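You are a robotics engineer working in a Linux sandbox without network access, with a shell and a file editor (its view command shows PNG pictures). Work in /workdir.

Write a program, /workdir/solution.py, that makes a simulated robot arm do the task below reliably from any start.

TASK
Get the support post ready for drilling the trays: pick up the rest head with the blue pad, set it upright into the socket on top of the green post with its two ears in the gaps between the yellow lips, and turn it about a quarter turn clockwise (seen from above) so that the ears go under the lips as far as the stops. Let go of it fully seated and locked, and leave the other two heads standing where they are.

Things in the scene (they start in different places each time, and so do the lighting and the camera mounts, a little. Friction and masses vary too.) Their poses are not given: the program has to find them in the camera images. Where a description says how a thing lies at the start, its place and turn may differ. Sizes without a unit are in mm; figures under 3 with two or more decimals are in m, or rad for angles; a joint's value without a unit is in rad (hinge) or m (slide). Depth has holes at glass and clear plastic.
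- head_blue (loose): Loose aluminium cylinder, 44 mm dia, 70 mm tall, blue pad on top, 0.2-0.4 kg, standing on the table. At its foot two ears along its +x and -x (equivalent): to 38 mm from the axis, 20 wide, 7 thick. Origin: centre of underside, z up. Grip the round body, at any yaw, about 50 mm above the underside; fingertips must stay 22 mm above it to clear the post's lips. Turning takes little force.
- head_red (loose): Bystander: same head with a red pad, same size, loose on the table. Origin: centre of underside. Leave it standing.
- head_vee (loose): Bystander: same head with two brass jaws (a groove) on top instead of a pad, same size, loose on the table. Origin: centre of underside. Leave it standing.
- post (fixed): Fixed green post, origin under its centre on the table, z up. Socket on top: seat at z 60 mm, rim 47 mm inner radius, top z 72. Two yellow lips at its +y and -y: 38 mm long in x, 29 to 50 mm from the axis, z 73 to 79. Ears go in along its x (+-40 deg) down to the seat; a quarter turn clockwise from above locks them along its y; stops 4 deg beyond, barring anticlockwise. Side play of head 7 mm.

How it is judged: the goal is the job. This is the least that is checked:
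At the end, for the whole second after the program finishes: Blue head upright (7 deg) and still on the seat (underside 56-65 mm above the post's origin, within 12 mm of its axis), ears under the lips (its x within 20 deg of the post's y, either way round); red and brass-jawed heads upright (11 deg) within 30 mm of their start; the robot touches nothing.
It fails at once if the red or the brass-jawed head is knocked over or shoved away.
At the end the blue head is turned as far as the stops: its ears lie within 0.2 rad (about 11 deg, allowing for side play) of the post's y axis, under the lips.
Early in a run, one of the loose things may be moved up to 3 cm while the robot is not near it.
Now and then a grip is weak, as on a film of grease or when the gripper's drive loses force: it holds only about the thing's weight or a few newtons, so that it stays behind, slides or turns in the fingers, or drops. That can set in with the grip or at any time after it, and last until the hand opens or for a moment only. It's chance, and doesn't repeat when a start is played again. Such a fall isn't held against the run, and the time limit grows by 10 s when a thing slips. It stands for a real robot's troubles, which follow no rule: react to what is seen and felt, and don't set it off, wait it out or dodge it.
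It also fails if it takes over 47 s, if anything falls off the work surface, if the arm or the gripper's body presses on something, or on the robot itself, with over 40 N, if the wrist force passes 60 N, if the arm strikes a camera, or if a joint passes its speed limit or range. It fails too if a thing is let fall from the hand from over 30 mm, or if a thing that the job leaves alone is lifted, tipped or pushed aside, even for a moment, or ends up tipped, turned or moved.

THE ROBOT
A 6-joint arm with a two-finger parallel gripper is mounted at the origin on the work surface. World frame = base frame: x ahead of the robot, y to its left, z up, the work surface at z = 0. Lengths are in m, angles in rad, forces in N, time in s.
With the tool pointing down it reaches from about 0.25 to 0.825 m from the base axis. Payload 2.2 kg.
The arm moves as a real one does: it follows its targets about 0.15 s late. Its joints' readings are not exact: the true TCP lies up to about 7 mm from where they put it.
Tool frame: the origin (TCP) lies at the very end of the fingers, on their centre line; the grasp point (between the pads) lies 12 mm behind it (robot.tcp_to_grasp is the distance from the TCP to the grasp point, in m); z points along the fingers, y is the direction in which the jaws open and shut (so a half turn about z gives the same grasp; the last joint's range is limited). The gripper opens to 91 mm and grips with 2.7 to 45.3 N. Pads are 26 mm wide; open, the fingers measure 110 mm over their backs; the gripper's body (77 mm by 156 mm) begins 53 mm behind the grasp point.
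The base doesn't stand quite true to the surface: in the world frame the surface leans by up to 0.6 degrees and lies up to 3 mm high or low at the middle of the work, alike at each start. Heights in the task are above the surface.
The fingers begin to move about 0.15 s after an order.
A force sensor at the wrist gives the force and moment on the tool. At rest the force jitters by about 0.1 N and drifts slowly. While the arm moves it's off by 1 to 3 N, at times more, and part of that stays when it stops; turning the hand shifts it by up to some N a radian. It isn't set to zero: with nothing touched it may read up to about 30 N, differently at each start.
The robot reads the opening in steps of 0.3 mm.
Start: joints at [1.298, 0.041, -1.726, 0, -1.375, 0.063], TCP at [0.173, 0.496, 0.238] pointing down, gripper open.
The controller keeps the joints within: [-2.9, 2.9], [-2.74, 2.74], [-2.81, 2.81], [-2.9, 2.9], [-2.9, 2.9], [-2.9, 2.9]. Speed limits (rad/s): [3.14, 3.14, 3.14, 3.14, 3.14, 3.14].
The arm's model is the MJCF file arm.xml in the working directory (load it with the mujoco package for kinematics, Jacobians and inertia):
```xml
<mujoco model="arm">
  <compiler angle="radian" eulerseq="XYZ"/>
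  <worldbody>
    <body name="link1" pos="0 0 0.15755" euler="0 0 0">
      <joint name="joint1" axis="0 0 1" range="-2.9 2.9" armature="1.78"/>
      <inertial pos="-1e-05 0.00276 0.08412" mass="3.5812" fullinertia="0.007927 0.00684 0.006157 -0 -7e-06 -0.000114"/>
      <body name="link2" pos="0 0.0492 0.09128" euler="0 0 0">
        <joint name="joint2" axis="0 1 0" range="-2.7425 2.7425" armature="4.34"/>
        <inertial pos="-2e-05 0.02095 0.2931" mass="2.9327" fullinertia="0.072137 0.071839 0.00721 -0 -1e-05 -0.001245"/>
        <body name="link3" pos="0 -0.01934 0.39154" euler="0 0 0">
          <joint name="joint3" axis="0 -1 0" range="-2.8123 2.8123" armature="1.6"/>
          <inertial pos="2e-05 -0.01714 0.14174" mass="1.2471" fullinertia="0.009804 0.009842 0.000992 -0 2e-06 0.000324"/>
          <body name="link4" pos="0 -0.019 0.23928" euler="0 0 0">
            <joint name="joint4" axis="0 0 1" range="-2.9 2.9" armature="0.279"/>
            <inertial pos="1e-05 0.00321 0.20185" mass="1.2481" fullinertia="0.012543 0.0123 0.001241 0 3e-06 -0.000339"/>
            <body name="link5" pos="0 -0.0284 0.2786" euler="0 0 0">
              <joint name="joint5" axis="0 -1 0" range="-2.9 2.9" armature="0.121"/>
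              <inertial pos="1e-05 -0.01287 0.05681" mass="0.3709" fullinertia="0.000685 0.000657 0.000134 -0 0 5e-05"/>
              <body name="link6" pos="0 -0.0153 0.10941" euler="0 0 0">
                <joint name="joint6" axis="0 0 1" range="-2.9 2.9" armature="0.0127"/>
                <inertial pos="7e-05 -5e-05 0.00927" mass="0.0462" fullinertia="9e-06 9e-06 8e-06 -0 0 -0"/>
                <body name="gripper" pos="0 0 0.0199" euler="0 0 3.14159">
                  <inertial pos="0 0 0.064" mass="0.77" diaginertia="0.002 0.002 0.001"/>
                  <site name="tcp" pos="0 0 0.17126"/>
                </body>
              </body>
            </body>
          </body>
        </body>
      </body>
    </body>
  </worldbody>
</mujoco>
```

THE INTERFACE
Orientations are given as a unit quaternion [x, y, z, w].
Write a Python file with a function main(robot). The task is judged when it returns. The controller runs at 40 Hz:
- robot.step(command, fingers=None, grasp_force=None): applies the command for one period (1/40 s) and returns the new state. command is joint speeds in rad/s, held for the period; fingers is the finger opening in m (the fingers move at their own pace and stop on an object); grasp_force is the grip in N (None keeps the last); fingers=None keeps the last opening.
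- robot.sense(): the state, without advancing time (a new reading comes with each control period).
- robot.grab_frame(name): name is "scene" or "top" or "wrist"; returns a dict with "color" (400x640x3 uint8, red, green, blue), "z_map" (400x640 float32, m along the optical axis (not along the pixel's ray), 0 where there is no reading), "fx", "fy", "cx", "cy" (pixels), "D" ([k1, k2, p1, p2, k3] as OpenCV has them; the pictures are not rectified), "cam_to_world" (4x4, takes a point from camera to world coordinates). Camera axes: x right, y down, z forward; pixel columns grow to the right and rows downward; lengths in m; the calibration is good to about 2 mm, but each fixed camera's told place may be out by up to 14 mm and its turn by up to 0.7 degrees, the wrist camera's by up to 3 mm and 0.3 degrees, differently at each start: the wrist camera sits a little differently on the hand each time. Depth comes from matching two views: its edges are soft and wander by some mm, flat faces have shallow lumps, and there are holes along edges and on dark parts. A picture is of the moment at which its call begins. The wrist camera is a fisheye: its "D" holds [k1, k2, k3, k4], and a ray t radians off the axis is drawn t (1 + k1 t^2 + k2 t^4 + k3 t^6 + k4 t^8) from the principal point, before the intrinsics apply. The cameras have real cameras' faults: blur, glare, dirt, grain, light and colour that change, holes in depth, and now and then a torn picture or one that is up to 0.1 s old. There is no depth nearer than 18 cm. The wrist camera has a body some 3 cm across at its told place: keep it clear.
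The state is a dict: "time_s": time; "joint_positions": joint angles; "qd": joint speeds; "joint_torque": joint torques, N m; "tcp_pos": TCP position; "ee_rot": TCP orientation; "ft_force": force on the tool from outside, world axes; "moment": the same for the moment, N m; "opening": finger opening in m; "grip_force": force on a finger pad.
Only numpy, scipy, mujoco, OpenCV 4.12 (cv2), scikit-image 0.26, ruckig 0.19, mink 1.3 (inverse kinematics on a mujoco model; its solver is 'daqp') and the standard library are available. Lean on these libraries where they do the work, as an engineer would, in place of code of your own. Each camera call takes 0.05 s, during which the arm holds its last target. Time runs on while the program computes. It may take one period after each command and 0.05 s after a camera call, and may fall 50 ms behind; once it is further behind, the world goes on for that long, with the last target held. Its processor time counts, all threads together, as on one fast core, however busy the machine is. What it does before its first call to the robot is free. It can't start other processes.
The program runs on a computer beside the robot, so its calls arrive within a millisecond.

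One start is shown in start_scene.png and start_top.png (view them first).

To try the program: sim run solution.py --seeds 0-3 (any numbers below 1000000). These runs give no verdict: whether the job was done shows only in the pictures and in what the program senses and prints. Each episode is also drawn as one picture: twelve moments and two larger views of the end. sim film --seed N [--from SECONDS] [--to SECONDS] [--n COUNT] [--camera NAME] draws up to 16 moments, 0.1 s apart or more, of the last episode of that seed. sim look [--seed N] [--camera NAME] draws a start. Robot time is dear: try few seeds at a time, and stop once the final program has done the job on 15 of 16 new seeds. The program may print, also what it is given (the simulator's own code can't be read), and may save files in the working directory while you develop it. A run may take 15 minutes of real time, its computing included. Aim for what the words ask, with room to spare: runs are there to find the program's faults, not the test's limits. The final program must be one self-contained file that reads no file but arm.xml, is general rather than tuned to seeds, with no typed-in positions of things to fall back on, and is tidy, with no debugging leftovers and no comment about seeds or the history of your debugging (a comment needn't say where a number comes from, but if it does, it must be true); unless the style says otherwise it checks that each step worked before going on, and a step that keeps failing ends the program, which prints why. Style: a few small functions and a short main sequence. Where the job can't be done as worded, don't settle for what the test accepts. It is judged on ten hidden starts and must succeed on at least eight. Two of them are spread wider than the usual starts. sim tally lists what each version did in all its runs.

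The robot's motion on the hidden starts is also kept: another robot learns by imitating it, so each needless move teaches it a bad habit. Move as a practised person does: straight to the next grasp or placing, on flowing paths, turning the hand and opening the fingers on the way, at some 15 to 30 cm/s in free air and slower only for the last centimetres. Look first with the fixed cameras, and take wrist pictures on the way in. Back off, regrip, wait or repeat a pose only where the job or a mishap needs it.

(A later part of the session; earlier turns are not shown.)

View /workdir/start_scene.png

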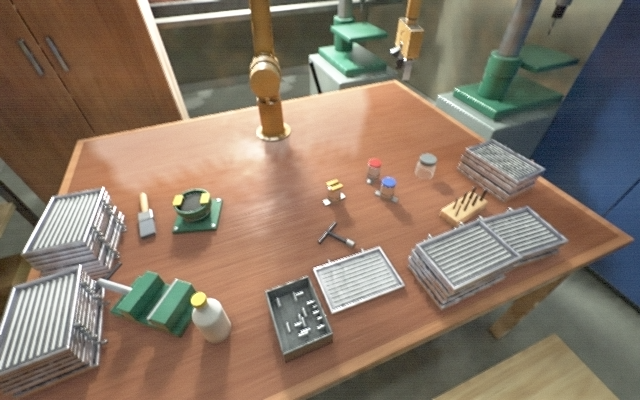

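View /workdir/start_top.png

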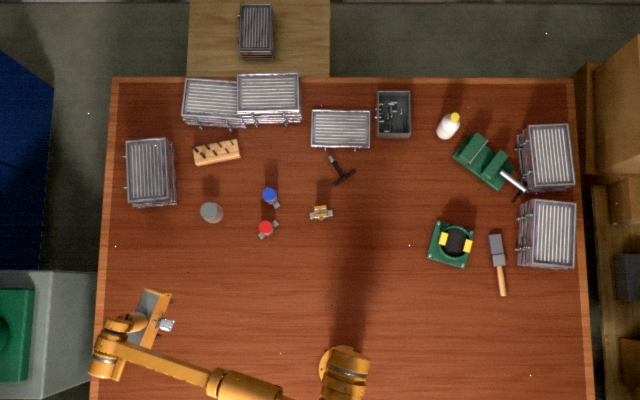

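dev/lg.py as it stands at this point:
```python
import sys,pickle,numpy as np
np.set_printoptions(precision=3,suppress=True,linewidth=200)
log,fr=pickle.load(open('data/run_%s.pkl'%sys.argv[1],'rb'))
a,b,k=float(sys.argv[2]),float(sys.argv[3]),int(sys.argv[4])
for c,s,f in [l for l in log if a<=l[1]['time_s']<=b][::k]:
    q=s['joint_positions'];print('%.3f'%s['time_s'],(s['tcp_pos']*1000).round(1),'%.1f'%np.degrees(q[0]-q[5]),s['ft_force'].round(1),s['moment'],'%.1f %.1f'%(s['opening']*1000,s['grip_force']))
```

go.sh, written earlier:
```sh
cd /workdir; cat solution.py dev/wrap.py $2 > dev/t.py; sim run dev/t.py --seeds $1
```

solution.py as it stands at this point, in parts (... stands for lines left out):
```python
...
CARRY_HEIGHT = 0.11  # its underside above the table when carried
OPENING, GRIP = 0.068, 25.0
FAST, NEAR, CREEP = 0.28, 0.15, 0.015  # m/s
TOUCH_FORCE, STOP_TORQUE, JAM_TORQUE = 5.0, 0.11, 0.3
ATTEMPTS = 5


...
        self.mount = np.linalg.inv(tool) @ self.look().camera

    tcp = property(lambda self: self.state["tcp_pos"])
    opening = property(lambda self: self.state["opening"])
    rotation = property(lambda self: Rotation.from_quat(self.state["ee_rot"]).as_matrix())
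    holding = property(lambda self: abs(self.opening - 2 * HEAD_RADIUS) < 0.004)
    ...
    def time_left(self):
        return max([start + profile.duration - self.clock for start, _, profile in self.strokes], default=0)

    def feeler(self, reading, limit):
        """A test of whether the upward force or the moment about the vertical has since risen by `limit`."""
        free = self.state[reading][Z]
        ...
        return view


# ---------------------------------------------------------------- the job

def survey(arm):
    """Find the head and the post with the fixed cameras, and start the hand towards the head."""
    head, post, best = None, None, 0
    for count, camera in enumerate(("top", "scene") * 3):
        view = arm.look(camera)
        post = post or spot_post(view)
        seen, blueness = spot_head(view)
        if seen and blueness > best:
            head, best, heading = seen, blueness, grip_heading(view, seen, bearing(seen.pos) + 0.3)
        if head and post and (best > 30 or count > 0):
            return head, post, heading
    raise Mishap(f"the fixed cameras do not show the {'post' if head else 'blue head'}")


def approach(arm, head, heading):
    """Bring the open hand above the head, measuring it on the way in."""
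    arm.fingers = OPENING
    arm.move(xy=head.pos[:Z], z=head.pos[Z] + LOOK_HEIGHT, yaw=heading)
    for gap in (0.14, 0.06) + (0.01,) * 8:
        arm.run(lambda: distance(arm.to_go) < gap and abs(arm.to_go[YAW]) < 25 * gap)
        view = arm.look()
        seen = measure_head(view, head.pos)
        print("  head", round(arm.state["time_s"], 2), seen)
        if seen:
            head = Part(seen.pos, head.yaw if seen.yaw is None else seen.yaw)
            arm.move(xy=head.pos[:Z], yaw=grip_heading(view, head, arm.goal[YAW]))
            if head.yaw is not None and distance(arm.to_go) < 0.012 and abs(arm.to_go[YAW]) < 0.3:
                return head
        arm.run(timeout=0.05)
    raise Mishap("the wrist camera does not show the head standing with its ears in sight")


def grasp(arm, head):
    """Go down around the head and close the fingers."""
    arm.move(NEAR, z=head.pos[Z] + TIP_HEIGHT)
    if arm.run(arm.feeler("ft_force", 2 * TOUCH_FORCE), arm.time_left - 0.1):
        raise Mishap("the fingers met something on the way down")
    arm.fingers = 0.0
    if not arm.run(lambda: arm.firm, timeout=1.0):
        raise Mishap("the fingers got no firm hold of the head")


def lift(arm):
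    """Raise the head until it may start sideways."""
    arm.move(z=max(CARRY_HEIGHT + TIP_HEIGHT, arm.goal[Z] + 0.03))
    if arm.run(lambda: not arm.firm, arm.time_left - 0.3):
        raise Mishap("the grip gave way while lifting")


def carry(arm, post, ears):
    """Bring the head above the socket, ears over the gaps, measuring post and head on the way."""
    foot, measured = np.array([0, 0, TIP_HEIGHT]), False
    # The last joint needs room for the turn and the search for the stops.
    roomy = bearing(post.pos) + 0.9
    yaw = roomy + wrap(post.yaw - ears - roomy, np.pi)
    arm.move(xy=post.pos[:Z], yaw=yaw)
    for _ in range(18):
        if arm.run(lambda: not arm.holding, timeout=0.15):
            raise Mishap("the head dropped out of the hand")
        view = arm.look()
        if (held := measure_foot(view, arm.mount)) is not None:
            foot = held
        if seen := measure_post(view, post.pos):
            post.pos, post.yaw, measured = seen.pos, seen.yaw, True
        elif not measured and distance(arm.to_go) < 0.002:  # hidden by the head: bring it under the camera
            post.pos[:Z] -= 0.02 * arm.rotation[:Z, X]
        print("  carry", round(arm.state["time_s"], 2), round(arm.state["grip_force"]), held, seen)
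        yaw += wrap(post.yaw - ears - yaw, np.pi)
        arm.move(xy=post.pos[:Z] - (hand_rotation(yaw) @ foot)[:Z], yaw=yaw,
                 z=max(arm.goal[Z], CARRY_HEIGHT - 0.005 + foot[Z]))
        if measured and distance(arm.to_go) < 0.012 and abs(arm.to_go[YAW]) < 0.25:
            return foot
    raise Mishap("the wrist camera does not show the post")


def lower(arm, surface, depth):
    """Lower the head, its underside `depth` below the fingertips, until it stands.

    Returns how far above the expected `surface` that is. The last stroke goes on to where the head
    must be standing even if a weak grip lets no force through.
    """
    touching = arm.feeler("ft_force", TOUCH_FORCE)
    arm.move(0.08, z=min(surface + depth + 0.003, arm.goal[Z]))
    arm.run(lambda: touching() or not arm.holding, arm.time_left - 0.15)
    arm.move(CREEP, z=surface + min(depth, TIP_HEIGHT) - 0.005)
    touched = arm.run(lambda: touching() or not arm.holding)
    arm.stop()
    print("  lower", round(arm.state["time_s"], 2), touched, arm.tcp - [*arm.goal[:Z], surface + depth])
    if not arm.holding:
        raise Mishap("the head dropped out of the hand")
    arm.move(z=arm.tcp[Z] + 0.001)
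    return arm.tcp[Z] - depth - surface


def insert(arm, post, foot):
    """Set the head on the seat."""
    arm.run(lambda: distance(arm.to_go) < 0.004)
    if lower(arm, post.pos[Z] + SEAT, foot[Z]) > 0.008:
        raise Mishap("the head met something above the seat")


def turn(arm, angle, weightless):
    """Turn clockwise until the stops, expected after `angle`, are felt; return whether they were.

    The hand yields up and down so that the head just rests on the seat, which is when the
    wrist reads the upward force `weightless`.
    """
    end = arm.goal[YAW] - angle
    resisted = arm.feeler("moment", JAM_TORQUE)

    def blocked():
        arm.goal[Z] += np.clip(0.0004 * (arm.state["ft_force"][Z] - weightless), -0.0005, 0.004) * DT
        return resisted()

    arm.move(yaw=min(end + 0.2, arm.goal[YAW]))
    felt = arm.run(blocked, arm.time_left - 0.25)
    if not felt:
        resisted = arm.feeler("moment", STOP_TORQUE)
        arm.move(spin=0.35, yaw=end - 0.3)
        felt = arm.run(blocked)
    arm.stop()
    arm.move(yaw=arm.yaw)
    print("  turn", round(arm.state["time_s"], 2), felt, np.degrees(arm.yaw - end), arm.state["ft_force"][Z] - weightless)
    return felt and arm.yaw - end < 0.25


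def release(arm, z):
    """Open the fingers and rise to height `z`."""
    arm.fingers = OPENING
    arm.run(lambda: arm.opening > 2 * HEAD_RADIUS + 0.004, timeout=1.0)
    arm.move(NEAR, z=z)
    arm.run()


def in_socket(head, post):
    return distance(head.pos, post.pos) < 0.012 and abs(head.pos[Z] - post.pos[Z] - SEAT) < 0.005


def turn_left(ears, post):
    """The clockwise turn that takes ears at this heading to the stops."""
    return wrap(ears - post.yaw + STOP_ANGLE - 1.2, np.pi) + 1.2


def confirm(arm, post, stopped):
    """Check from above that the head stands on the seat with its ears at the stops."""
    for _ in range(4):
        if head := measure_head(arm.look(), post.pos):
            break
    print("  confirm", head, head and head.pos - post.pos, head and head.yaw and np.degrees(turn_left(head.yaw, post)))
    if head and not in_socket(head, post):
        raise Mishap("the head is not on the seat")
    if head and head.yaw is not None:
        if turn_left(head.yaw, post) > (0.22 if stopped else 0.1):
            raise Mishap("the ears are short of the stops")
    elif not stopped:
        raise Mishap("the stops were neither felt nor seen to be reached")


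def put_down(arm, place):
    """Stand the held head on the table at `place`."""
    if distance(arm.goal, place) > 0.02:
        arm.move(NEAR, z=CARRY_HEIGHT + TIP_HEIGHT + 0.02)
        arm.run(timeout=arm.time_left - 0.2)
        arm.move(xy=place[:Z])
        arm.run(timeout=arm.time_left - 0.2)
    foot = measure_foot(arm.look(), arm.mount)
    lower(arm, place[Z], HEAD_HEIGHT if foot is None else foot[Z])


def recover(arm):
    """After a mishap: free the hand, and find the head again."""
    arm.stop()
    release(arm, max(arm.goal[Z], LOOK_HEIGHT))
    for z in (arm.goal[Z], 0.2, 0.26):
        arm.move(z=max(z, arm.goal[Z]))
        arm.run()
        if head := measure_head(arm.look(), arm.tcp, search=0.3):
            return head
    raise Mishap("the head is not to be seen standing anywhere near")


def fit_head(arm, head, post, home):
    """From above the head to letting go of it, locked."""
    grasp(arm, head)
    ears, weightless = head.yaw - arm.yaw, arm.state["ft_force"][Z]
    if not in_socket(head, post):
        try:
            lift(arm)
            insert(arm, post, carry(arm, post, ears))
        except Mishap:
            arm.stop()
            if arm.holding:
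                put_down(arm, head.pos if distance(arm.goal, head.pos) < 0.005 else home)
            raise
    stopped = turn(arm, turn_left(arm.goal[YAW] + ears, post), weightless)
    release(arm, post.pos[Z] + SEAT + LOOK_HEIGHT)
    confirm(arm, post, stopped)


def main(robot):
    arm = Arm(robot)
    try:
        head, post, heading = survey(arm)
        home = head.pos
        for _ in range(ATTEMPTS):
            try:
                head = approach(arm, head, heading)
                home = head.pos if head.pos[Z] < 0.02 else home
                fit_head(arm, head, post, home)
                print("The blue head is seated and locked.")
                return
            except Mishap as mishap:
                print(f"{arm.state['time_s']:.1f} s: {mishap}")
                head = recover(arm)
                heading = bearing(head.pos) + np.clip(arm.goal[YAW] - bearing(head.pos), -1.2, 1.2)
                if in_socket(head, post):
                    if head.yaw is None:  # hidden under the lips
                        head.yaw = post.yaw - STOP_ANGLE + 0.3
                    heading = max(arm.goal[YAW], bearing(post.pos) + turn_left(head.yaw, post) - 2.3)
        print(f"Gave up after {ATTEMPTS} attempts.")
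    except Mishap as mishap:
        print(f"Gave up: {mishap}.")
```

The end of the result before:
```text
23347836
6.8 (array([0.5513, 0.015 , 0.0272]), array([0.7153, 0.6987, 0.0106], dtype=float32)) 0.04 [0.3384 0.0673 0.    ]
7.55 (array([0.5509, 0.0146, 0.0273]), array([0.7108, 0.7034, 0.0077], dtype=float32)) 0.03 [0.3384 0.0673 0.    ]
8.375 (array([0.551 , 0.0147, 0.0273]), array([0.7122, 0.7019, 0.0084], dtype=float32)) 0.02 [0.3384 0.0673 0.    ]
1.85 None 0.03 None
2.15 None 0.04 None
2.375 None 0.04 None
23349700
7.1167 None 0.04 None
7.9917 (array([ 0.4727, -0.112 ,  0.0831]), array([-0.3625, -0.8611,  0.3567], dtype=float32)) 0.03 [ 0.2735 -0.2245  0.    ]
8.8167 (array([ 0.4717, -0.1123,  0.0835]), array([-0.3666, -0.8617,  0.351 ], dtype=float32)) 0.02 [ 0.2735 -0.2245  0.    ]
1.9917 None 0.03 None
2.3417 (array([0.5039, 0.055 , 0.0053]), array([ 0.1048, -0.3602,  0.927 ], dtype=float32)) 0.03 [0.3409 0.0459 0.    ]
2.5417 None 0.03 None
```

```bash
cd /workdir; python - <<'E'
s=open('solution.py').read()
a=s.index("# ---------------------------------------------------------------- the job")
s=s[:a]+'''# ---------------------------------------------------------------- the job

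def survey(arm):
    """Find the head and the post with the fixed cameras; also return the view that showed the head best."""
    head, post, best = None, None, 0
    for count, camera in enumerate(("top", "scene") * 3):
        view = arm.look(camera)
        post = post or spot_post(view)
        seen, blueness = spot_head(view)
        if seen and blueness > best:
            head, best, overview = seen, blueness, view
        if head and post and (best > 30 or count > 0):
            return head, post, overview
    raise Mishap(f"the fixed cameras do not show the {'post' if head else 'blue head'}")


def approach(arm, head, heading):
    """Bring the open hand above the head, measuring it on the way in."""
    arm.fingers = OPENING
    arm.move(xy=head.pos[:Z], z=head.pos[Z] + LOOK_HEIGHT, yaw=heading)
    for gap in (0.14, 0.06) + (0.01,) * 8:
        arm.run(lambda: distance(arm.to_go) < gap and abs(arm.to_go[YAW]) < 25 * gap)
        view = arm.look()
        seen = measure_head(view, head.pos)
        print("  head", round(arm.state["time_s"], 2), seen, arm.goal[YAW])  #DBG
        if seen:
            head = Part(seen.pos, head.yaw if seen.yaw is None else seen.yaw)
            arm.move(xy=head.pos[:Z], yaw=grip_heading(view, head, arm.goal[YAW]))
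            if head.yaw is not None and distance(arm.to_go) < 0.012 and abs(arm.to_go[YAW]) < 0.3:
                return head
        arm.run(timeout=0.05)
    raise Mishap("the wrist camera does not show the head standing with its ears in sight")


def grasp(arm, tcp, speed=NEAR):
    """Move in around the head and close the fingers."""
    arm.move(speed, xy=tcp[:Z], z=tcp[Z])
    if arm.run(arm.feeler("ft_force", 2 * TOUCH_FORCE), arm.time_left - 0.1):
        raise Mishap("the fingers met something on the way in")
    arm.fingers = 0.0
    if not arm.run(lambda: arm.firm, timeout=1.0):
        raise Mishap("the fingers got no firm hold of the head")


def lift(arm, z):
    """Start raising the head, and return when it may also move sideways."""
    arm.move(z=z)
    if arm.run(lambda: not arm.firm, arm.time_left - 0.3):
        raise Mishap("the grip gave way while lifting")


def carry(arm, post, ears):
    """Bring the head above the socket, ears over the gaps, measuring post and head on the way.

    Updates `post`, and returns the place of the head's underside in the tool frame.
    """
    foot, measured = np.array([0, 0, TIP_HEIGHT]), False
    roomy = bearing(post.pos) + 0.9  # headings near this leave the last joint room for the turn
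    yaw = roomy + wrap(post.yaw - ears - roomy, np.pi)
    arm.move(xy=post.pos[:Z], yaw=yaw)
    for _ in range(20):
        if arm.run(lambda: not arm.holding, timeout=0.15):
            raise Mishap("the head dropped out of the hand")
        view = arm.look()
        if (held := measure_foot(view, arm.mount)) is not None:
            foot = held
        if seen := measure_post(view, post.pos):
            post.pos, post.yaw, measured = seen.pos, seen.yaw, True
        elif not measured and distance(arm.to_go) < 0.002:  # hidden by the head: bring it under the camera
            post.pos[:Z] -= 0.02 * arm.rotation[:Z, X]
        print("  carry", round(arm.state["time_s"], 2), round(arm.state["grip_force"]), held, seen)  #DBG
        yaw += wrap(post.yaw - ears - yaw, np.pi)
        arm.move(xy=post.pos[:Z] - (hand_rotation(yaw) @ foot)[:Z], yaw=yaw,
                 z=max(arm.goal[Z], CARRY_HEIGHT - 0.005 + foot[Z]))
        if measured and distance(arm.to_go) < 0.012 and abs(arm.to_go[YAW]) < 0.25:
            return foot
    raise Mishap("the wrist camera does not show the post")


def lower(arm, surface, depth, doubt=0.004):
    """Lower the head, its underside `depth` below the fingertips, until it stands.

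    Returns how far above the expected `surface` that is. The slow stroke goes on to where the
    head must be standing, even if a weak grip lets no force through.
    """
    touching = arm.feeler("ft_force", TOUCH_FORCE)
    arm.move(0.08, z=min(surface + depth + doubt, arm.goal[Z]))
    arm.run(lambda: touching() or not arm.holding, arm.time_left - 0.15)
    arm.move(CREEP, z=surface + min(depth, TIP_HEIGHT) - doubt)
    arm.run(lambda: touching() or not arm.holding, arm.time_left + 0.15)
    arm.stop()
    print("  lower", round(arm.state["time_s"], 2), touching(), arm.tcp - [*arm.goal[:Z], surface + depth])  #DBG
    if not arm.holding:
        raise Mishap("the head dropped out of the hand")
    arm.move(z=arm.tcp[Z] + 0.001)
    return arm.tcp[Z] - depth - surface


def insert(arm, post, foot):
    """Set the head on the seat."""
    arm.run(lambda: distance(arm.to_go) < 0.004)
    if lower(arm, post.pos[Z] + SEAT, foot[Z]) > 0.008:
        raise Mishap("the head met something above the seat")


def turn(arm, angle, unloaded):
    """Turn clockwise until the stops, expected after `angle`, are felt; return whether they were.

    The hand yields vertically so that the head just rests on the seat, which is when the
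    wrist reads the upward force `unloaded`.
    """
    end = arm.goal[YAW] - angle
    resisted = arm.feeler("moment", JAM_TORQUE)

    def blocked():
        arm.goal[Z] += np.clip(0.0004 * (arm.state["ft_force"][Z] - unloaded), -0.0005, 0.004) * DT
        return resisted()

    arm.move(yaw=min(end + 0.2, arm.goal[YAW]))
    felt = arm.run(blocked, arm.time_left - 0.25)
    if not felt:
        resisted = arm.feeler("moment", STOP_TORQUE)
        arm.move(spin=0.35, yaw=end - 0.3)
        felt = arm.run(blocked)
    arm.stop()
    arm.move(yaw=arm.yaw)
    print("  turn", round(arm.state["time_s"], 2), felt, np.degrees(arm.yaw - end), arm.state["ft_force"][Z] - unloaded)  #DBG
    return felt and arm.yaw - end < 0.25


def release(arm, z):
    """Open the fingers and rise to height `z`."""
    arm.fingers = OPENING
    arm.run(lambda: arm.opening > 2 * HEAD_RADIUS + 0.004, timeout=1.0)
    arm.move(NEAR, z=z)
    arm.run()


def in_socket(head, post):
    return distance(head.pos, post.pos) < 0.012 and abs(head.pos[Z] - post.pos[Z] - SEAT) < 0.005


def turn_left(ears, post):
    """The clockwise turn that takes ears at this heading to the stops."""
    return wrap(ears - post.yaw + STOP_ANGLE - 1.2, np.pi) + 1.2


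def confirm(arm, post, stopped):
    """Check from above that the head stands on the seat, and that its ears were seen or felt at the stops."""
    for _ in range(4):
        if head := measure_head(arm.look(), post.pos):
            break
    print("  confirm", head, head and head.pos - post.pos, head and head.yaw and np.degrees(turn_left(head.yaw, post)))  #DBG
    if head and not in_socket(head, post):
        raise Mishap("the head is not on the seat")
    if head and head.yaw is not None:
        if turn_left(head.yaw, post) > (0.22 if stopped else 0.12):
            raise Mishap("the ears are short of the stops")
    elif not stopped:
        raise Mishap("the ears were neither felt nor seen at the stops")


def fit_head(arm, head, post, overview):
    """From above the head to letting go of it, locked."""
    grasp(arm, head.pos + [0, 0, TIP_HEIGHT])
    ears, unloaded = head.yaw - arm.yaw, arm.state["ft_force"][Z]
    if not in_socket(head, post):
        try:
            lift(arm, max(CARRY_HEIGHT, head.pos[Z] + 0.03) + TIP_HEIGHT)
            insert(arm, post, carry(arm, post, ears))
        except Mishap:
            arm.stop()
            if arm.holding:
                put_down(arm, head.pos if distance(arm.goal, head.pos) < 0.001 else free_spot(overview, arm.tcp))
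            raise
    stopped = turn(arm, turn_left(arm.goal[YAW] + ears, post), unloaded)
    release(arm, post.pos[Z] + SEAT + LOOK_HEIGHT)
    confirm(arm, post, stopped)


# ---------------------------------------------------------------- after a mishap

def transfer(arm, place, **attitude):
    """Take the held head over everything to above `place`."""
    arm.move(z=max(arm.goal[Z], 0.17))
    arm.run(timeout=arm.time_left - 0.2)
    arm.move(0.2, spin=0.9, xy=place[:Z], **attitude)
    if arm.run(lambda: not arm.holding):
        raise Mishap("the head dropped out of the hand")


def put_down(arm, place):
    """Stand the head, held from above, at `place`."""
    if distance(arm.goal, place) > 0.002:
        transfer(arm, place)
    foot = measure_foot(arm.look(), arm.mount)
    lower(arm, place[Z], HEAD_HEIGHT if foot is None else foot[Z], doubt=0.01)


def stand_up(arm, view, foot, axis, place):
    """Grip the fallen head at a slant, swing it upright and stand it at `place`."""
    yaw = bearing(foot) + wrap(bearing(axis) - bearing(foot), np.pi)
    lean = np.arctan2(axis[:Z] @ [np.cos(yaw), np.sin(yaw)], axis[Z])
    slant = np.clip(lean, -MAX_SLANT, MAX_SLANT)
    rotation = hand_rotation(yaw, lean - slant)
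    tcp = foot + 0.04 * axis + (arm.robot.tcp_to_grasp - 0.003) * rotation[:, Z]
    if abs(lean) > 2.0 or room(obstacles(view, foot, axis), tcp, rotation) < 0.001:
        raise Mishap("there is no room for the hand at the fallen head")
    before = tcp - 0.09 * rotation[:, Z]
    arm.move(xy=before[:Z], yaw=yaw, tilt=lean - slant)
    arm.run(timeout=arm.time_left - 0.6)
    arm.move(z=before[Z])
    arm.run(timeout=arm.time_left - 0.15)
    grasp(arm, tcp, speed=0.08)
    depth = (tcp - foot) @ axis
    arm.move(NEAR, z=max(0.17, tcp[Z] + 0.06))
    arm.run(timeout=arm.time_left - 0.2)
    # Leaning along a circle about the base keeps the wrist well within reach.
    transfer(arm, place, yaw=bearing(place) + np.copysign(np.pi / 2, yaw - bearing(place)), tilt=-slant)
    lower(arm, place[Z], depth, doubt=0.012)


def recover(arm, overview):
    """Free the hand and look for the head. Returns it if it stands; stands it up if it has fallen."""
    arm.stop()
    release(arm, max(arm.goal[Z], min(arm.goal[Z] + 0.085, 0.18)))
    place, ahead = arm.goal[:Z].copy(), hand_rotation(arm.goal[YAW])[:Z, X]
    for shift, z in ((0, arm.goal[Z]), (0, 0.24), (-0.12, 0.24), (0.12, 0.24)):
        arm.move(xy=place + shift * ahead, z=z, tilt=0)
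        arm.run(timeout=arm.time_left + 0.1)
        view = arm.look()
        if head := measure_head(view, place, search=0.3):
            return head
        if z > 0.2 and (fallen := measure_fallen(view)):
            print("The head has fallen over: standing it up.")
            print("  fallen", fallen)  #DBG
            stand_up(arm, view, *fallen, free_spot(overview, fallen[0]))
            return recover(arm, overview)
    raise Mishap("the head is nowhere to be seen")


def regrip_heading(arm, head, post):
    """A heading near the hand's present one that leaves the last joint room for what remains."""
    if not in_socket(head, post):
        return bearing(head.pos) + np.clip(arm.goal[YAW] - bearing(head.pos), -1.2, 1.2)
    if head.yaw is None:  # the ears are hidden under the lips
        head.yaw = post.yaw - STOP_ANGLE + 0.3
    return max(arm.goal[YAW], bearing(post.pos) + turn_left(head.yaw, post) - 2.3)


def main(robot):
    arm = Arm(robot)
    try:
        head, post, overview = survey(arm)
    except Mishap as mishap:
        print(f"Gave up: {mishap}.")
        return
    heading = grip_heading(overview, head, bearing(head.pos) + 0.3)
    for attempt in range(ATTEMPTS):
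        try:
            if attempt > 0:
                head = recover(arm, overview)
                heading = regrip_heading(arm, head, post)
            fit_head(arm, approach(arm, head, heading), post, overview)
            print("The blue head is seated and locked.")
            return
        except Mishap as mishap:
            print(f"At {arm.state['time_s']:.1f} s: {mishap}.")
    arm.stop()
    print(f"Gave up after {ATTEMPTS} attempts.")
'''
s=s.replace("ATTEMPTS = 5","MAX_SLANT = np.radians(55)  # between the fingers and the axis of a fallen head\nATTEMPTS = 6")
# stand_up ends the attempt rather than recursing
s=s.replace('''            return recover(arm, overview)
''','''            raise Mishap("the head had fallen over and has been stood up")
''').replace('''            print("The head has fallen over: standing it up.")\n''','').replace("Returns it if it stands; stands it up if it has fallen.","Returns it if it stands; if not, stands it up for the next attempt.")
open('solution.py','w').write(s)
E
sed -i 's/^DROP=.*/DROP=(0.85,1.1)/' dev/drop.py
bash dev/go.sh 12-14 dev/drop.py | grep -v -e '^ *$' -e 'carry.*None$'
```

```text
seed 12: ran (32.54 s, 0.29 s of it while the program computed)
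  peaks (forces smoothed over 0.04 s; joint_speed as a share of its limit): {'wrist_N': 9.9, 'joint_speed': 0.51}
  printed:
      head 2.03 Part(pos=array([0.5364, 0.1295, 0.0064]), yaw=np.float64(0.4537856055185257)) 0.5563082695007324
      head 2.33 Part(pos=array([0.5371, 0.1292, 0.0064]), yaw=np.float64(0.45378560551852565)) 0.5563082695007324
      head 2.56 Part(pos=array([0.5375, 0.1293, 0.0063]), yaw=np.float64(0.4537856055185257)) 0.5563082695007324
    DROP at 5.308140306622596
      carry 5.03 25 [-0.0005 -0.      0.0348] Part(pos=array([ 0.5139, -0.117 ,  0.004 ]), yaw=np.float64(-0.41887902047863923))
      carry 5.26 25 [-0.0005 -0.0002  0.0354] Part(pos=array([ 0.5139, -0.1177,  0.0039]), yaw=np.float64(-0.4014257279586957))
      carry 5.48 25 [-0.0005 -0.0001  0.0354] Part(pos=array([ 0.5139, -0.1192,  0.0036]), yaw=np.float64(-0.41887902047863923))
      lower 5.83 False [-0.0007  0.0024  0.048 ]
    At 5.8 s: the head dropped out of the hand.
      fallen (array([ 0.5225, -0.0931,  0.0846]), array([-0.3622, -0.8658,  0.3453], dtype=float32))
      lower 16.93 True [-0.0002 -0.0001  0.0013]
    At 16.9 s: the head had fallen over and has been stood up.
      head 19.48 Part(pos=array([ 0.2909, -0.1828,  0.002 ]), yaw=np.float64(-0.6283185307179587)) 0.6390871731012808
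      head 19.63 Part(pos=array([ 0.2909, -0.1827,  0.0019]), yaw=np.float64(-0.6283185307179587)) 0.6390871731012808
      head 19.78 Part(pos=array([ 0.291 , -0.1828,  0.0019]), yaw=np.float64(-0.6108652381980154)) 0.6390871731012808
      carry 22.41 25 [-0.0002 -0.0004  0.0366] Part(pos=array([ 0.512 , -0.1188,  0.0026]), yaw=np.float64(-0.34906585039886595))
      carry 22.66 25 [-0.0001 -0.0005  0.0369] Part(pos=array([ 0.5126, -0.1189,  0.0031]), yaw=np.float64(-0.4014257279586957))
      carry 22.91 25 [-0.0002 -0.0003  0.0367] Part(pos=array([ 0.5132, -0.1183,  0.0036]), yaw=np.float64(-0.3839724354387526))
      lower 24.11 True [ 0.0008 -0.0002  0.0003]
      turn 25.36 True 27.921863317042185 4.06431183257229
      confirm Part(pos=array([ 0.5135, -0.1185,  0.0638]), yaw=np.float64(1.4660765716752369)) [ 0.0004 -0.0003  0.0602] 20.000000000000014
    At 26.5 s: the ears are short of the stops.
      head 27.51 Part(pos=array([ 0.5138, -0.1188,  0.0638]), yaw=np.float64(1.4486232791552935)) -0.2873975921170651
      turn 29.96 True -0.8260412067930308 -0.07921296630401975
      confirm Part(pos=array([ 0.5143, -0.1183,  0.0638]), yaw=np.float64(1.0995574287564276)) [0.0012 0.     0.0601] -1.0000000000000013
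    The blue head is seated and locked.
    end 31.1833 data/run_23555927.pkl
seed 13: ran (28.49 s, 0.07 s of it while the program computed)
  peaks (forces smoothed over 0.04 s; joint_speed as a share of its limit): {'wrist_N': 11.51, 'joint_speed': 0.5}
  printed:
      head 1.97 Part(pos=array([0.505 , 0.0519, 0.0055]), yaw=np.float64(0.767944870877505)) 0.46993488073349
      head 2.32 Part(pos=array([0.5061, 0.0512, 0.0052]), yaw=np.float64(0.8028514559173916)) 0.46993488073349
      head 2.52 Part(pos=array([0.5049, 0.0515, 0.0048]), yaw=np.float64(0.767944870877505)) 0.46993488073349
    DROP at 5.2026833499527685
      carry 4.82 25 [-0.0008  0.0017  0.0357] Part(pos=array([ 0.4675, -0.1358,  0.0033]), yaw=np.float64(-0.45378560551852565))
      carry 5.04 25 [-0.0008  0.0017  0.0357] Part(pos=array([ 0.4672, -0.1365,  0.0032]), yaw=np.float64(-0.296705972839036))
      carry 5.27 25 [-0.0008  0.002   0.0353] Part(pos=array([ 0.466 , -0.1371,  0.003 ]), yaw=np.float64(-0.3141592653589793))
      carry 5.49 0 [0.0008 0.0033 0.0526] Part(pos=array([ 0.4655, -0.1381,  0.0027]), yaw=np.float64(-0.34906585039886595))
      lower 5.74 False [0.0036 0.0007 0.0336]
    At 5.7 s: the head dropped out of the hand.
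      fallen (array([ 0.4702, -0.1151,  0.083 ]), array([-0.4132, -0.8269,  0.3814], dtype=float32))
      lower 16.59 True [-0.0009  0.      0.0058]
    At 16.6 s: the head had fallen over and has been stood up.
      head 19.14 Part(pos=array([ 0.2598, -0.2205,  0.0009]), yaw=np.float64(-0.4188790204786392)) 0.496491576304559
      head 19.29 Part(pos=array([ 0.2598, -0.2204,  0.0009]), yaw=np.float64(-0.4188790204786392)) 0.496491576304559
      head 19.47 Part(pos=array([ 0.2597, -0.2206,  0.0009]), yaw=np.float64(-0.40142572795869597)) 0.496491576304559
      carry 22.09 25 [-0.0012  0.0016  0.0368] Part(pos=array([ 0.4661, -0.1387,  0.0019]), yaw=np.float64(-0.296705972839036))
      carry 22.34 25 [-0.0011  0.0016  0.0362] Part(pos=array([ 0.4665, -0.1379,  0.0024]), yaw=np.float64(-0.27925268031909267))
      carry 22.59 25 [-0.0012  0.0017  0.0366] Part(pos=array([ 0.4673, -0.1372,  0.0026]), yaw=np.float64(-0.27925268031909267))
      lower 23.82 True [ 0.0008 -0.0001  0.0003]
      turn 25.99 True -0.7859574792832376 0.26079251331637465
      confirm Part(pos=array([ 0.4642, -0.1348,  0.0627]), yaw=np.float64(1.2217304763960306)) [-0.0031  0.0023  0.0601] -1.2722218725854067e-14
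    The blue head is seated and locked.
    end 27.1917 data/run_23551432.pkl
seed 14: ran (12.9 s, 0.1 s of it while the program computed)
  peaks (forces smoothed over 0.04 s; joint_speed as a share of its limit): {'wrist_N': 4.8, 'joint_speed': 0.2}
  printed:
      head 1.68 Part(pos=array([0.5346, 0.1925, 0.0056]), yaw=np.float64(-1.5533430342749535)) 0.6718344688415527
      head 2.0 Part(pos=array([0.5343, 0.1927, 0.0055]), yaw=np.float64(-1.5533430342749535)) 0.6718344688415527
      head 2.2 Part(pos=array([0.5344, 0.1931, 0.0055]), yaw=np.float64(-1.5533430342749535)) 0.6718344688415527
    DROP at 4.965826059099931
      carry 4.95 25 [-0.0005  0.0009  0.0353] Part(pos=array([ 0.5132, -0.1645,  0.0019]), yaw=np.float64(-2.7576202181510405))
      carry 5.17 25 [-0.0005  0.0009  0.0357] Part(pos=array([ 0.5129, -0.165 ,  0.0017]), yaw=np.float64(-2.722713633111154))
      carry 5.4 0 [ 0.0003 -0.0051  0.0764] Part(pos=array([ 0.5129, -0.1655,  0.0017]), yaw=np.float64(-2.722713633111154))
    At 5.5 s: the head dropped out of the hand.
      fallen (array([ 0.5683, -0.0547,  0.0251]), array([-0.949 ,  0.3149, -0.0108], dtype=float32))
    At 8.0 s: there is no room for the hand at the fallen head.
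      fallen (array([ 0.5683, -0.0548,  0.0254]), array([-0.9458,  0.3247, -0.0092], dtype=float32))
    At 8.9 s: there is no room for the hand at the fallen head.
      fallen (array([ 0.5679, -0.0551,  0.0248]), array([-0.9446,  0.3282,  0.0037], dtype=float32))
    At 9.8 s: there is no room for the hand at the fallen head.
      fallen (array([ 0.5687, -0.0538,  0.0256]), array([-0.9546,  0.2971, -0.0194], dtype=float32))
    At 10.6 s: there is no room for the hand at the fallen head.
      fallen (array([ 0.568 , -0.0554,  0.0249]), array([-0.9411,  0.3381,  0.0005], dtype=float32))
    At 11.5 s: there is no room for the hand at the fallen head.
    Gave up after 6 attempts.
    end 11.55 data/run_23535775.pkl
seed 12 drawn, picture: /workdir/pics/film_24_12.png
seed 13 drawn, picture: /workdir/pics/film_24_13.png
seed 14 drawn, picture: /workdir/pics/film_24_14.png
3 run
```

View /workdir/pics/film_24_14.png

```bash
cd /workdir; sim film --seed 12 --from 8 --to 20 --n 16;  python dev/lg.py 23555927 23.9 25.8 3
```

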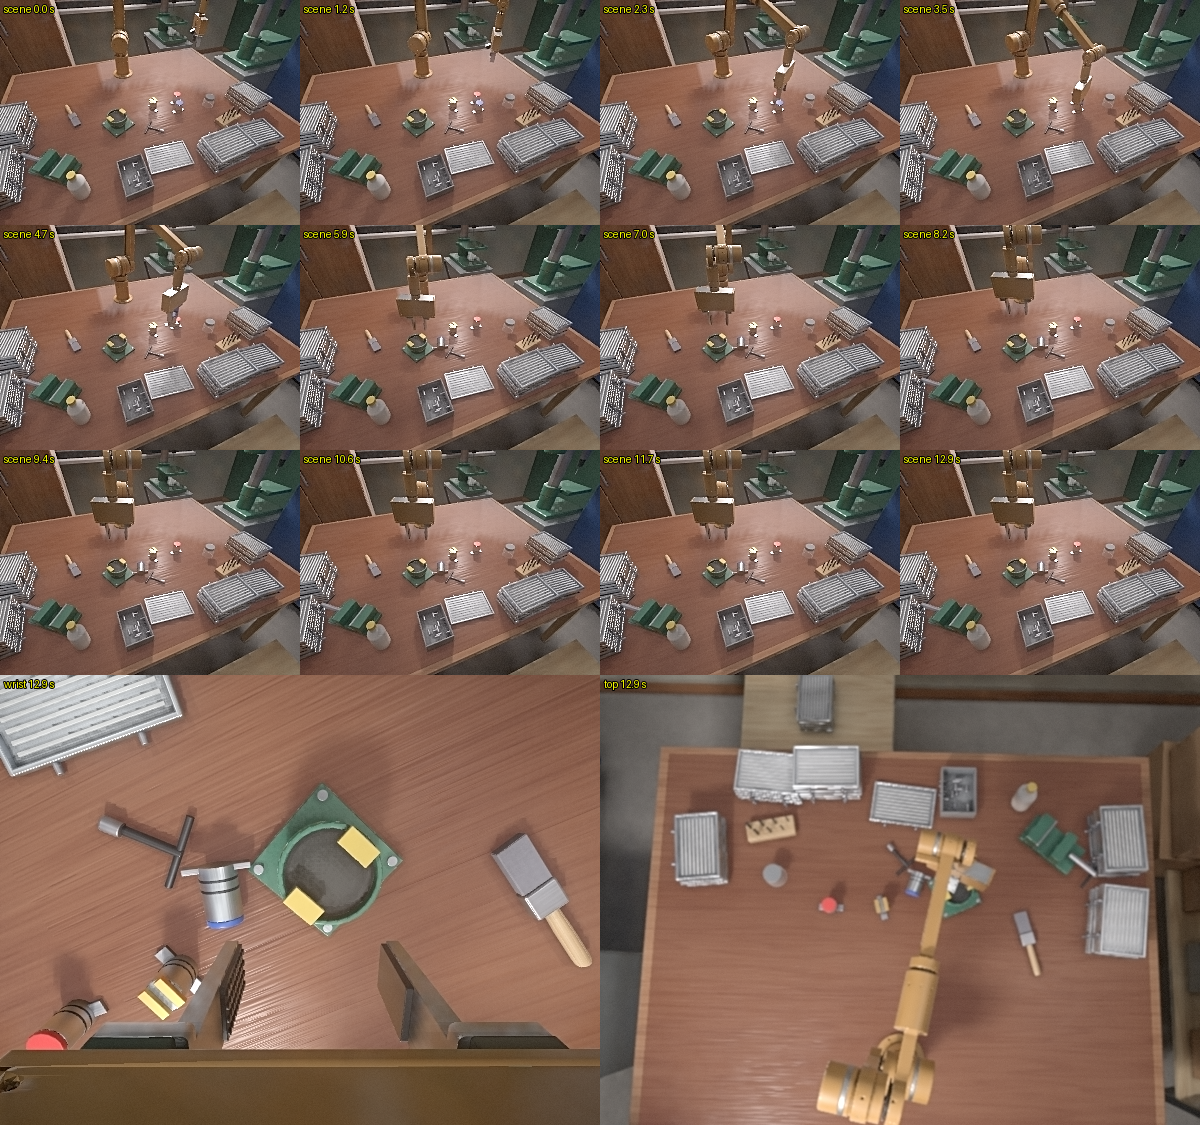

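```text
picture: /workdir/pics/part_0_12.png
23.908 [ 514.4 -118.5  103.7] 49.6 [ 2.  7. -5.] [-0.359  0.051 -0.172] 43.4 25.0
23.983 [ 514.4 -118.5  102.6] 49.6 [ 1.3  7.  -5. ] [-0.348  0.046 -0.173] 43.4 25.0
24.058 [ 514.4 -118.5  101.4] 49.6 [ 1.8  6.8 -5.4] [-0.358  0.046 -0.191] 43.4 25.0
24.133 [ 514.5 -118.5  100.6] 49.6 [0.1 7.3 3.2] [-0.411  0.122 -0.189] 43.4 25.0
24.208 [ 515.  -118.6  100.6] 49.6 [-0.   7.1  5.6] [-0.359  0.262 -0.18 ] 43.4 25.0
24.283 [ 515.1 -118.6  100.6] 49.6 [-0.1  7.2  5.9] [-0.355  0.298 -0.178] 43.4 25.0
24.358 [ 515.1 -118.6  100.6] 48.9 [2.2 6.6 5.1] [-0.417 -0.017 -0.142] 43.4 25.0
24.433 [ 515.1 -118.6  100.6] 47.2 [1.8 6.8 5. ] [-0.402  0.013 -0.139] 43.4 25.0
24.508 [ 515.1 -118.6  100.6] 44.2 [2.5 6.9 4.9] [-0.399  0.04  -0.14 ] 43.4 25.0
24.583 [ 515.1 -118.6  100.6] 40.1 [2.6 6.9 5.6] [-0.39   0.064 -0.114] 43.4 25.0
24.658 [ 515.1 -118.6  100.6] 35.1 [2.3 7.3 5.5] [-0.366  0.099 -0.099] 43.4 25.0
24.733 [ 515.1 -118.6  100.6] 29.8 [2.4 7.3 6.2] [-0.335  0.138 -0.089] 43.4 25.0
24.808 [ 515.1 -118.6  100.6] 24.4 [0.9 8.4 5.8] [-0.333  0.174 -0.068] 43.4 25.0
24.883 [ 514.8 -118.6  100.6] 18.8 [1.8 8.6 5.5] [-0.358  0.128 -0.046] 43.4 25.0
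24.958 [ 514.7 -118.6  100.6] 13.3 [2.2 8.3 4.1] [-0.359  0.157 -0.023] 43.4 25.0
25.033 [ 514.7 -118.5  100.6] 7.7 [2.5 7.8 4.6] [-0.344  0.161  0.003] 43.4 25.0
25.108 [ 514.6 -118.5  100.6] 2.1 [1.8 7.3 5.3] [-0.318  0.175  0.028] 43.4 25.0
25.183 [ 514.5 -118.5  100.6] -3.5 [2.5 8.4 4.4] [-0.308  0.198  0.052] 43.4 25.0
25.258 [ 514.4 -118.5  100.6] -9.1 [2.2 8.5 5.3] [-0.296  0.226  0.084] 43.4 25.0
25.333 [ 514.3 -118.5  100.6] -14.6 [3.  7.5 5.7] [-0.263  0.221  0.112] 43.4 25.0
25.408 [ 514.2 -118.5  100.6] -19.9 [3.3 8.1 5.5] [-0.252  0.234  0.134] 43.4 25.0
25.483 [ 514.2 -118.5  100.6] -23.5 [2.3 7.8 6.3] [-0.229  0.249  0.139] 43.4 25.0
25.558 [ 513.9 -118.4  100.3] -25.0 [ 2.2  8.5 -1.9] [-0.418  0.249  0.136] 45.8 0.0
25.633 [ 513.6 -118.3  100.4] -25.1 [ 3.4  8.2 -0.9] [-0.435  0.172  0.13 ] 53.0 0.0
25.708 [ 513.2 -118.3  100.8] -23.7 [ 3.2  8.8 -1.3] [-0.43   0.156  0.137] 60.9 0.0
25.783 [ 512.9 -118.2  101.4] -21.6 [ 3.1  8.4 -1.7] [-0.424  0.155  0.115] 66.3 0.0
```

View /workdir/pics/part_0_12.png

```bash
cd /workdir; python - <<'E'
s=open('solution.py').read()
def rep(a,b):
    global s
    assert s.count(a)==1,(a,s.count(a)); s=s.replace(a,b)
a=s.index("    end = arm.goal[YAW] - angle");b=s.index("    arm.stop()\n    arm.move(yaw=arm.yaw)")
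s=s[:a]+'''    end, trace = arm.goal[YAW] - angle, []

    def blocked():
        arm.goal[Z] += np.clip(0.0004 * (arm.force - unloaded), -0.0005, 0.004) * DT
        # The moment's zero shifts as the hand turns, so only a rise within a small angle counts.
        yaw, moment = arm.yaw, arm.state["moment"][Z]
        trace.append((yaw, moment))
        rise = moment - min(m for y, m in trace if y - yaw < 0.12)
        return rise > (STOP_TORQUE if yaw - end < 0.3 else JAM_TORQUE)

    arm.move(yaw=min(end + 0.2, arm.goal[YAW]))
    felt = arm.run(blocked, arm.time_left - 0.25)
    if not felt:
        arm.move(spin=0.35, yaw=end - 0.3)
        felt = arm.run(blocked)
'''+s[b:]
rep("= 5.0, 0.11, 0.3","= 5.0, 0.12, 0.3")
a=s.index("    def feeler(");b=s.index("    def move(")
s=s[:a]+'''    def feeler(self, limit):
        """A test of whether the upward force on the hand has risen by `limit` since now."""
        free = self.force
        return lambda: self.force - free > limit

'''+s[b:]
s=s.replace('feeler("ft_force", ','feeler(').replace('arm.state["ft_force"][Z]','arm.force')
rep('''    opening = property(''','''    force = property(lambda self: self.state["ft_force"][Z])
    opening = property(''')
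open('solution.py','w').write(s)
E
bash dev/go.sh 15-20 | grep -v -e '^ *$' -e 'carry.*None$'
```

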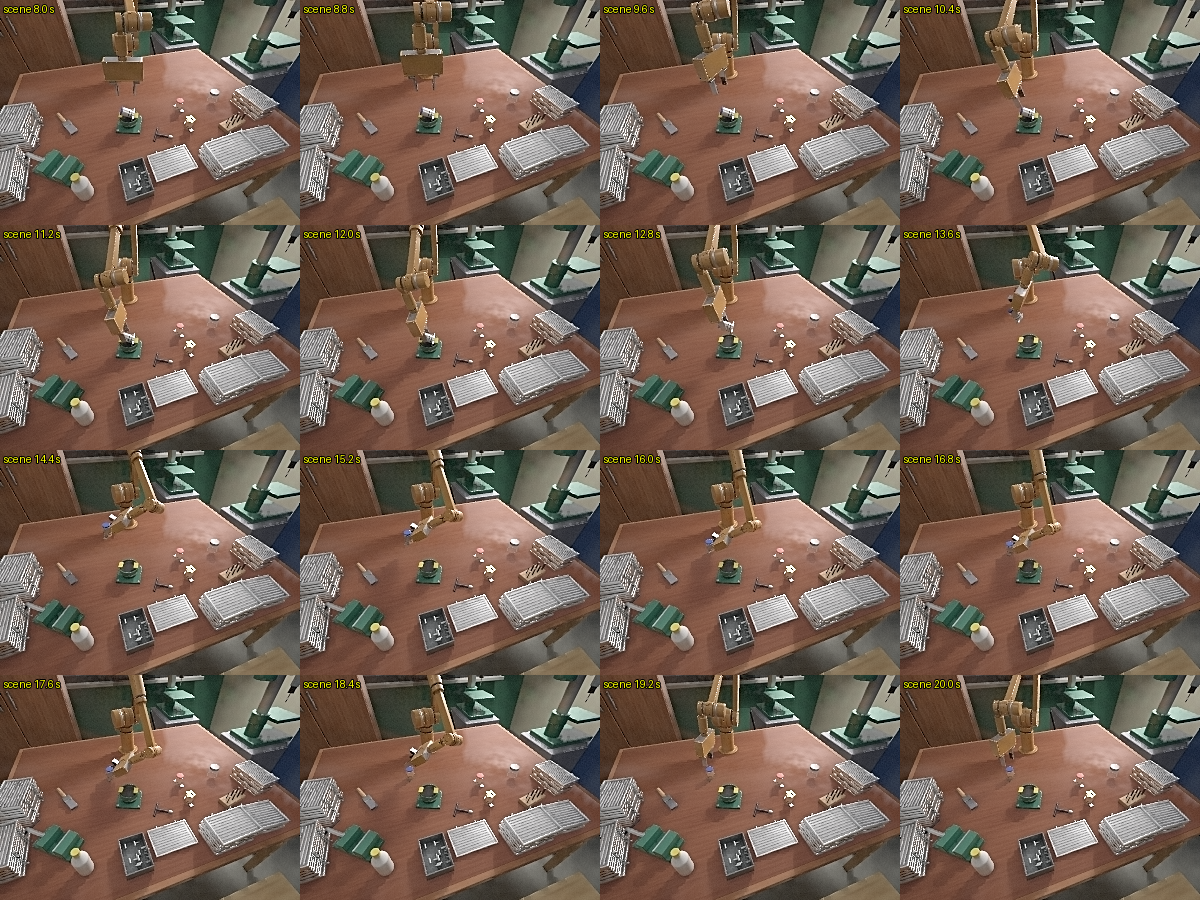

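```text
seed 15: ran (13.29 s, 0.09 s of it while the program computed)
  peaks (forces smoothed over 0.04 s; joint_speed as a share of its limit): {'wrist_N': 8.43, 'joint_speed': 0.42}
  printed:
      head 1.59 Part(pos=array([0.5038, 0.2201, 0.0075]), yaw=np.float64(-0.4886921905584122)) 0.7267091870307922
      head 1.89 Part(pos=array([0.5045, 0.2208, 0.0074]), yaw=np.float64(-0.4886921905584122)) 0.7267091870307922
      head 2.12 Part(pos=array([0.5048, 0.2215, 0.0073]), yaw=np.float64(-0.4886921905584122)) 0.7267091870307922
      head 2.64 Part(pos=array([0.5056, 0.2212, 0.0074]), yaw=np.float64(-0.5061454830783555)) 0.20311041143249342
      head 3.17 Part(pos=array([0.507 , 0.221 , 0.0073]), yaw=np.float64(-0.4886921905584122)) -0.3204883641658054
      head 3.69 Part(pos=array([0.5081, 0.2204, 0.0073]), yaw=np.float64(-0.4886921905584122)) -0.8440871397641042
      carry 7.07 25 [-0.0001 -0.0025  0.0356] Part(pos=array([ 0.5853, -0.2567,  0.0026]), yaw=np.float64(-0.5410520681182422))
      carry 7.29 25 [ 0.     -0.0027  0.0355] Part(pos=array([ 0.5852, -0.2577,  0.003 ]), yaw=np.float64(-0.5585053606381853))
      carry 7.52 25 [-0.0001 -0.0027  0.0354] Part(pos=array([ 0.5851, -0.258 ,  0.0027]), yaw=np.float64(-0.5759586531581287))
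      lower 8.77 True [ 0.0009 -0.0005  0.0012]
      turn 10.82 True 1.6258014521023496 2.1351290853618297
      confirm Part(pos=array([ 0.5829, -0.2625,  0.0632]), yaw=np.float64(0.9773843811168246)) [-0.0022 -0.0044  0.0605] 3.0000000000000044
    The blue head is seated and locked.
    end 11.9917 data/run_23629424.pkl
seed 16: ran (11.63 s, 0.11 s of it while the program computed)
  peaks (forces smoothed over 0.04 s; joint_speed as a share of its limit): {'wrist_N': 9.1, 'joint_speed': 0.41}
  printed:
      head 2.41 Part(pos=array([ 0.4461, -0.1026,  0.0036]), yaw=np.float64(0.7504915783575616)) 0.08941484987735748
      head 2.71 Part(pos=array([ 0.4463, -0.1026,  0.0033]), yaw=np.float64(0.767944870877505)) 0.08941484987735748
      head 2.93 Part(pos=array([ 0.4465, -0.102 ,  0.003 ]), yaw=np.float64(0.767944870877505)) 0.08941484987735748
      carry 5.23 25 [-0.0009 -0.0004  0.0362] Part(pos=array([ 0.5896, -0.2366,  0.0024]), yaw=np.float64(-0.17453292519943298))
      carry 5.46 25 [-0.001  -0.0006  0.0356] Part(pos=array([ 0.5902, -0.2363,  0.0025]), yaw=np.float64(-0.17453292519943298))
      carry 5.68 25 [-0.0009 -0.0005  0.0358] Part(pos=array([ 0.5902, -0.2368,  0.0024]), yaw=np.float64(-0.1919862177193763))
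      carry 5.91 25 [-0.0009 -0.0005  0.0363] Part(pos=array([ 0.5907, -0.2366,  0.0026]), yaw=np.float64(-0.2094395102393194))
      lower 7.16 True [ 0.0007 -0.0005  0.0005]
      turn 9.16 True 2.6103468667527365 1.8630465069712256
      confirm Part(pos=array([ 0.5911, -0.2386,  0.0628]), yaw=None) [ 0.0004 -0.002   0.0602] None
    The blue head is seated and locked.
    end 10.3333 data/run_23620180.pkl
seed 17: ran (11.65 s, 0.17 s of it while the program computed)
  peaks (forces smoothed over 0.04 s; joint_speed as a share of its limit): {'wrist_N': 7.38, 'joint_speed': 0.42}
  printed:
      head 1.13 Part(pos=array([0.4086, 0.2889, 0.0091]), yaw=np.float64(0.6981317007977318)) 0.9538362622261047
      head 1.48 Part(pos=array([0.4091, 0.2886, 0.0086]), yaw=np.float64(0.7330382858376184)) 0.9538362622261047
      head 1.71 Part(pos=array([0.4097, 0.2885, 0.0081]), yaw=np.float64(0.7330382858376184)) 0.9538362622261047
      carry 5.13 25 [-0.0002 -0.0002  0.0348] Part(pos=array([ 0.5413, -0.2656,  0.0039]), yaw=np.float64(-0.12217304763960302))
      carry 5.36 25 [-0.0003 -0.0003  0.0357] Part(pos=array([ 0.5415, -0.2666,  0.0037]), yaw=np.float64(-0.1919862177193763))
      carry 5.58 25 [-0.0002 -0.0002  0.0355] Part(pos=array([ 0.542 , -0.2672,  0.0036]), yaw=np.float64(-0.15707963267948966))
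      carry 5.81 25 [-0.0002 -0.      0.0355] Part(pos=array([ 0.5424, -0.2679,  0.0032]), yaw=np.float64(-0.17453292519943298))
      lower 7.06 True [ 0.0009 -0.0004  0.001 ]
      turn 9.11 True 1.6206183380947203 4.035789343875452
      confirm Part(pos=array([ 0.5407, -0.2678,  0.0631]), yaw=np.float64(1.3264502315156905)) [-0.0016  0.0002  0.0599] -1.2722218725854067e-14
    The blue head is seated and locked.
    end 10.2833 data/run_23625993.pkl
seed 18: ran (13.27 s, 0.17 s of it while the program computed)
  peaks (forces smoothed over 0.04 s; joint_speed as a share of its limit): {'wrist_N': 8.69, 'joint_speed': 0.42}
  printed:
      head 1.62 Part(pos=array([0.5351, 0.2986, 0.0094]), yaw=np.float64(-1.5533430342749535)) 0.8181023001670837
      head 1.93 Part(pos=array([0.5353, 0.2993, 0.0092]), yaw=np.float64(1.5707963267948966)) 0.8181023001670837
      head 2.17 Part(pos=array([0.5393, 0.328 , 0.0092]), yaw=np.float64(-1.5358897417550101)) 0.8181023001670837
      head 2.6 Part(pos=array([0.5392, 0.3285, 0.0092]), yaw=np.float64(-1.5358897417550101)) 0.8181023001670837
      carry 7.1 25 [-0.0002  0.0004  0.0356] Part(pos=array([ 0.4442, -0.3097,  0.0025]), yaw=np.float64(-0.4886921905584123))
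      lower 8.57 True [ 0.0007 -0.0007  0.0005]
      turn 10.78 True -1.1780272883030876 0.04577350206516473
      confirm Part(pos=array([ 0.4427, -0.3103,  0.0624]), yaw=np.float64(0.9773843811168246)) [-0.0015 -0.0006  0.06  ] -1.99999999999999
    The blue head is seated and locked.
    end 11.975 data/run_23630454.pkl
seed 19: ran (11.47 s)
  peaks (forces smoothed over 0.04 s; joint_speed as a share of its limit): {'wrist_N': 7.3, 'joint_speed': 0.41}
  printed:
      head 2.0 Part(pos=array([0.5185, 0.04  , 0.0031]), yaw=np.float64(0.06981317007977318)) 0.40778666734695435
      head 2.3 Part(pos=array([0.5188, 0.0399, 0.003 ]), yaw=np.float64(0.06981317007977318)) 0.40778666734695435
      head 2.52 Part(pos=array([0.5193, 0.0397, 0.0029]), yaw=np.float64(0.06981317007977318)) 0.40778666734695435
      carry 5.05 25 [-0.0005 -0.0014  0.0359] Part(pos=array([ 0.5143, -0.2501,  0.0006]), yaw=np.float64(-0.5585053606381853))
      carry 5.28 25 [-0.0005 -0.0017  0.0355] Part(pos=array([ 0.5146, -0.2509,  0.0005]), yaw=np.float64(-0.5585053606381853))
      carry 5.5 25 [-0.0006 -0.0013  0.0361] Part(pos=array([ 0.5149, -0.2512,  0.0003]), yaw=np.float64(-0.5410520681182422))
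      carry 5.72 25 [-0.0006 -0.0015  0.0354] Part(pos=array([ 0.5156, -0.2515,  0.0002]), yaw=np.float64(-0.5759586531581288))
      lower 6.92 True [ 0.0008 -0.0004  0.0011]
      turn 8.97 True 1.6124541968894746 4.462345297182911
      confirm Part(pos=array([ 0.5162, -0.2532,  0.0603]), yaw=np.float64(0.9599310885968813)) [ 0.0006 -0.0017  0.0601] 2.0000000000000155
    The blue head is seated and locked.
    end 10.175 data/run_23645833.pkl
seed 20: ran (12.4 s)
  peaks (forces smoothed over 0.04 s; joint_speed as a share of its limit): {'wrist_N': 5.73, 'joint_speed': 0.42}
  printed:
      head 1.82 Part(pos=array([0.5316, 0.1242, 0.006 ]), yaw=np.float64(-0.8203047484373348)) 0.509808361530304
      head 2.12 Part(pos=array([0.5315, 0.1006, 0.0057]), yaw=np.float64(-0.8377580409572781)) 0.509808361530304
      head 2.5 Part(pos=array([0.5319, 0.0999, 0.0056]), yaw=np.float64(-0.8377580409572781)) 0.509808361530304
      carry 6.35 25 [-0.0004  0.0001  0.0364] Part(pos=array([ 0.5391, -0.3347,  0.0018]), yaw=np.float64(-3.106686068549907))
      carry 6.58 25 [-0.0004  0.0001  0.0363] Part(pos=array([ 0.5392, -0.335 ,  0.0017]), yaw=np.float64(-3.106686068549907))
      lower 7.85 True [ 0.0006 -0.0003  0.0003]
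      turn 9.93 True 1.0732744414485673 3.8383711205775217
      confirm Part(pos=array([ 0.5392, -0.3347,  0.062 ]), yaw=np.float64(1.5184364492350668)) [-0.      0.0003  0.0603] -1.0000000000000013
    The blue head is seated and locked.
    end 11.1 data/run_23653314.pkl
seed 15 drawn, picture: /workdir/pics/film_30_15.png
seed 16 drawn, picture: /workdir/pics/film_30_16.png
seed 17 drawn, picture: /workdir/pics/film_30_17.png
seed 18 drawn, picture: /workdir/pics/film_30_18.png
seed 19 drawn, picture: /workdir/pics/film_30_19.png
seed 20 drawn, picture: /workdir/pics/film_30_20.png
6 run
```

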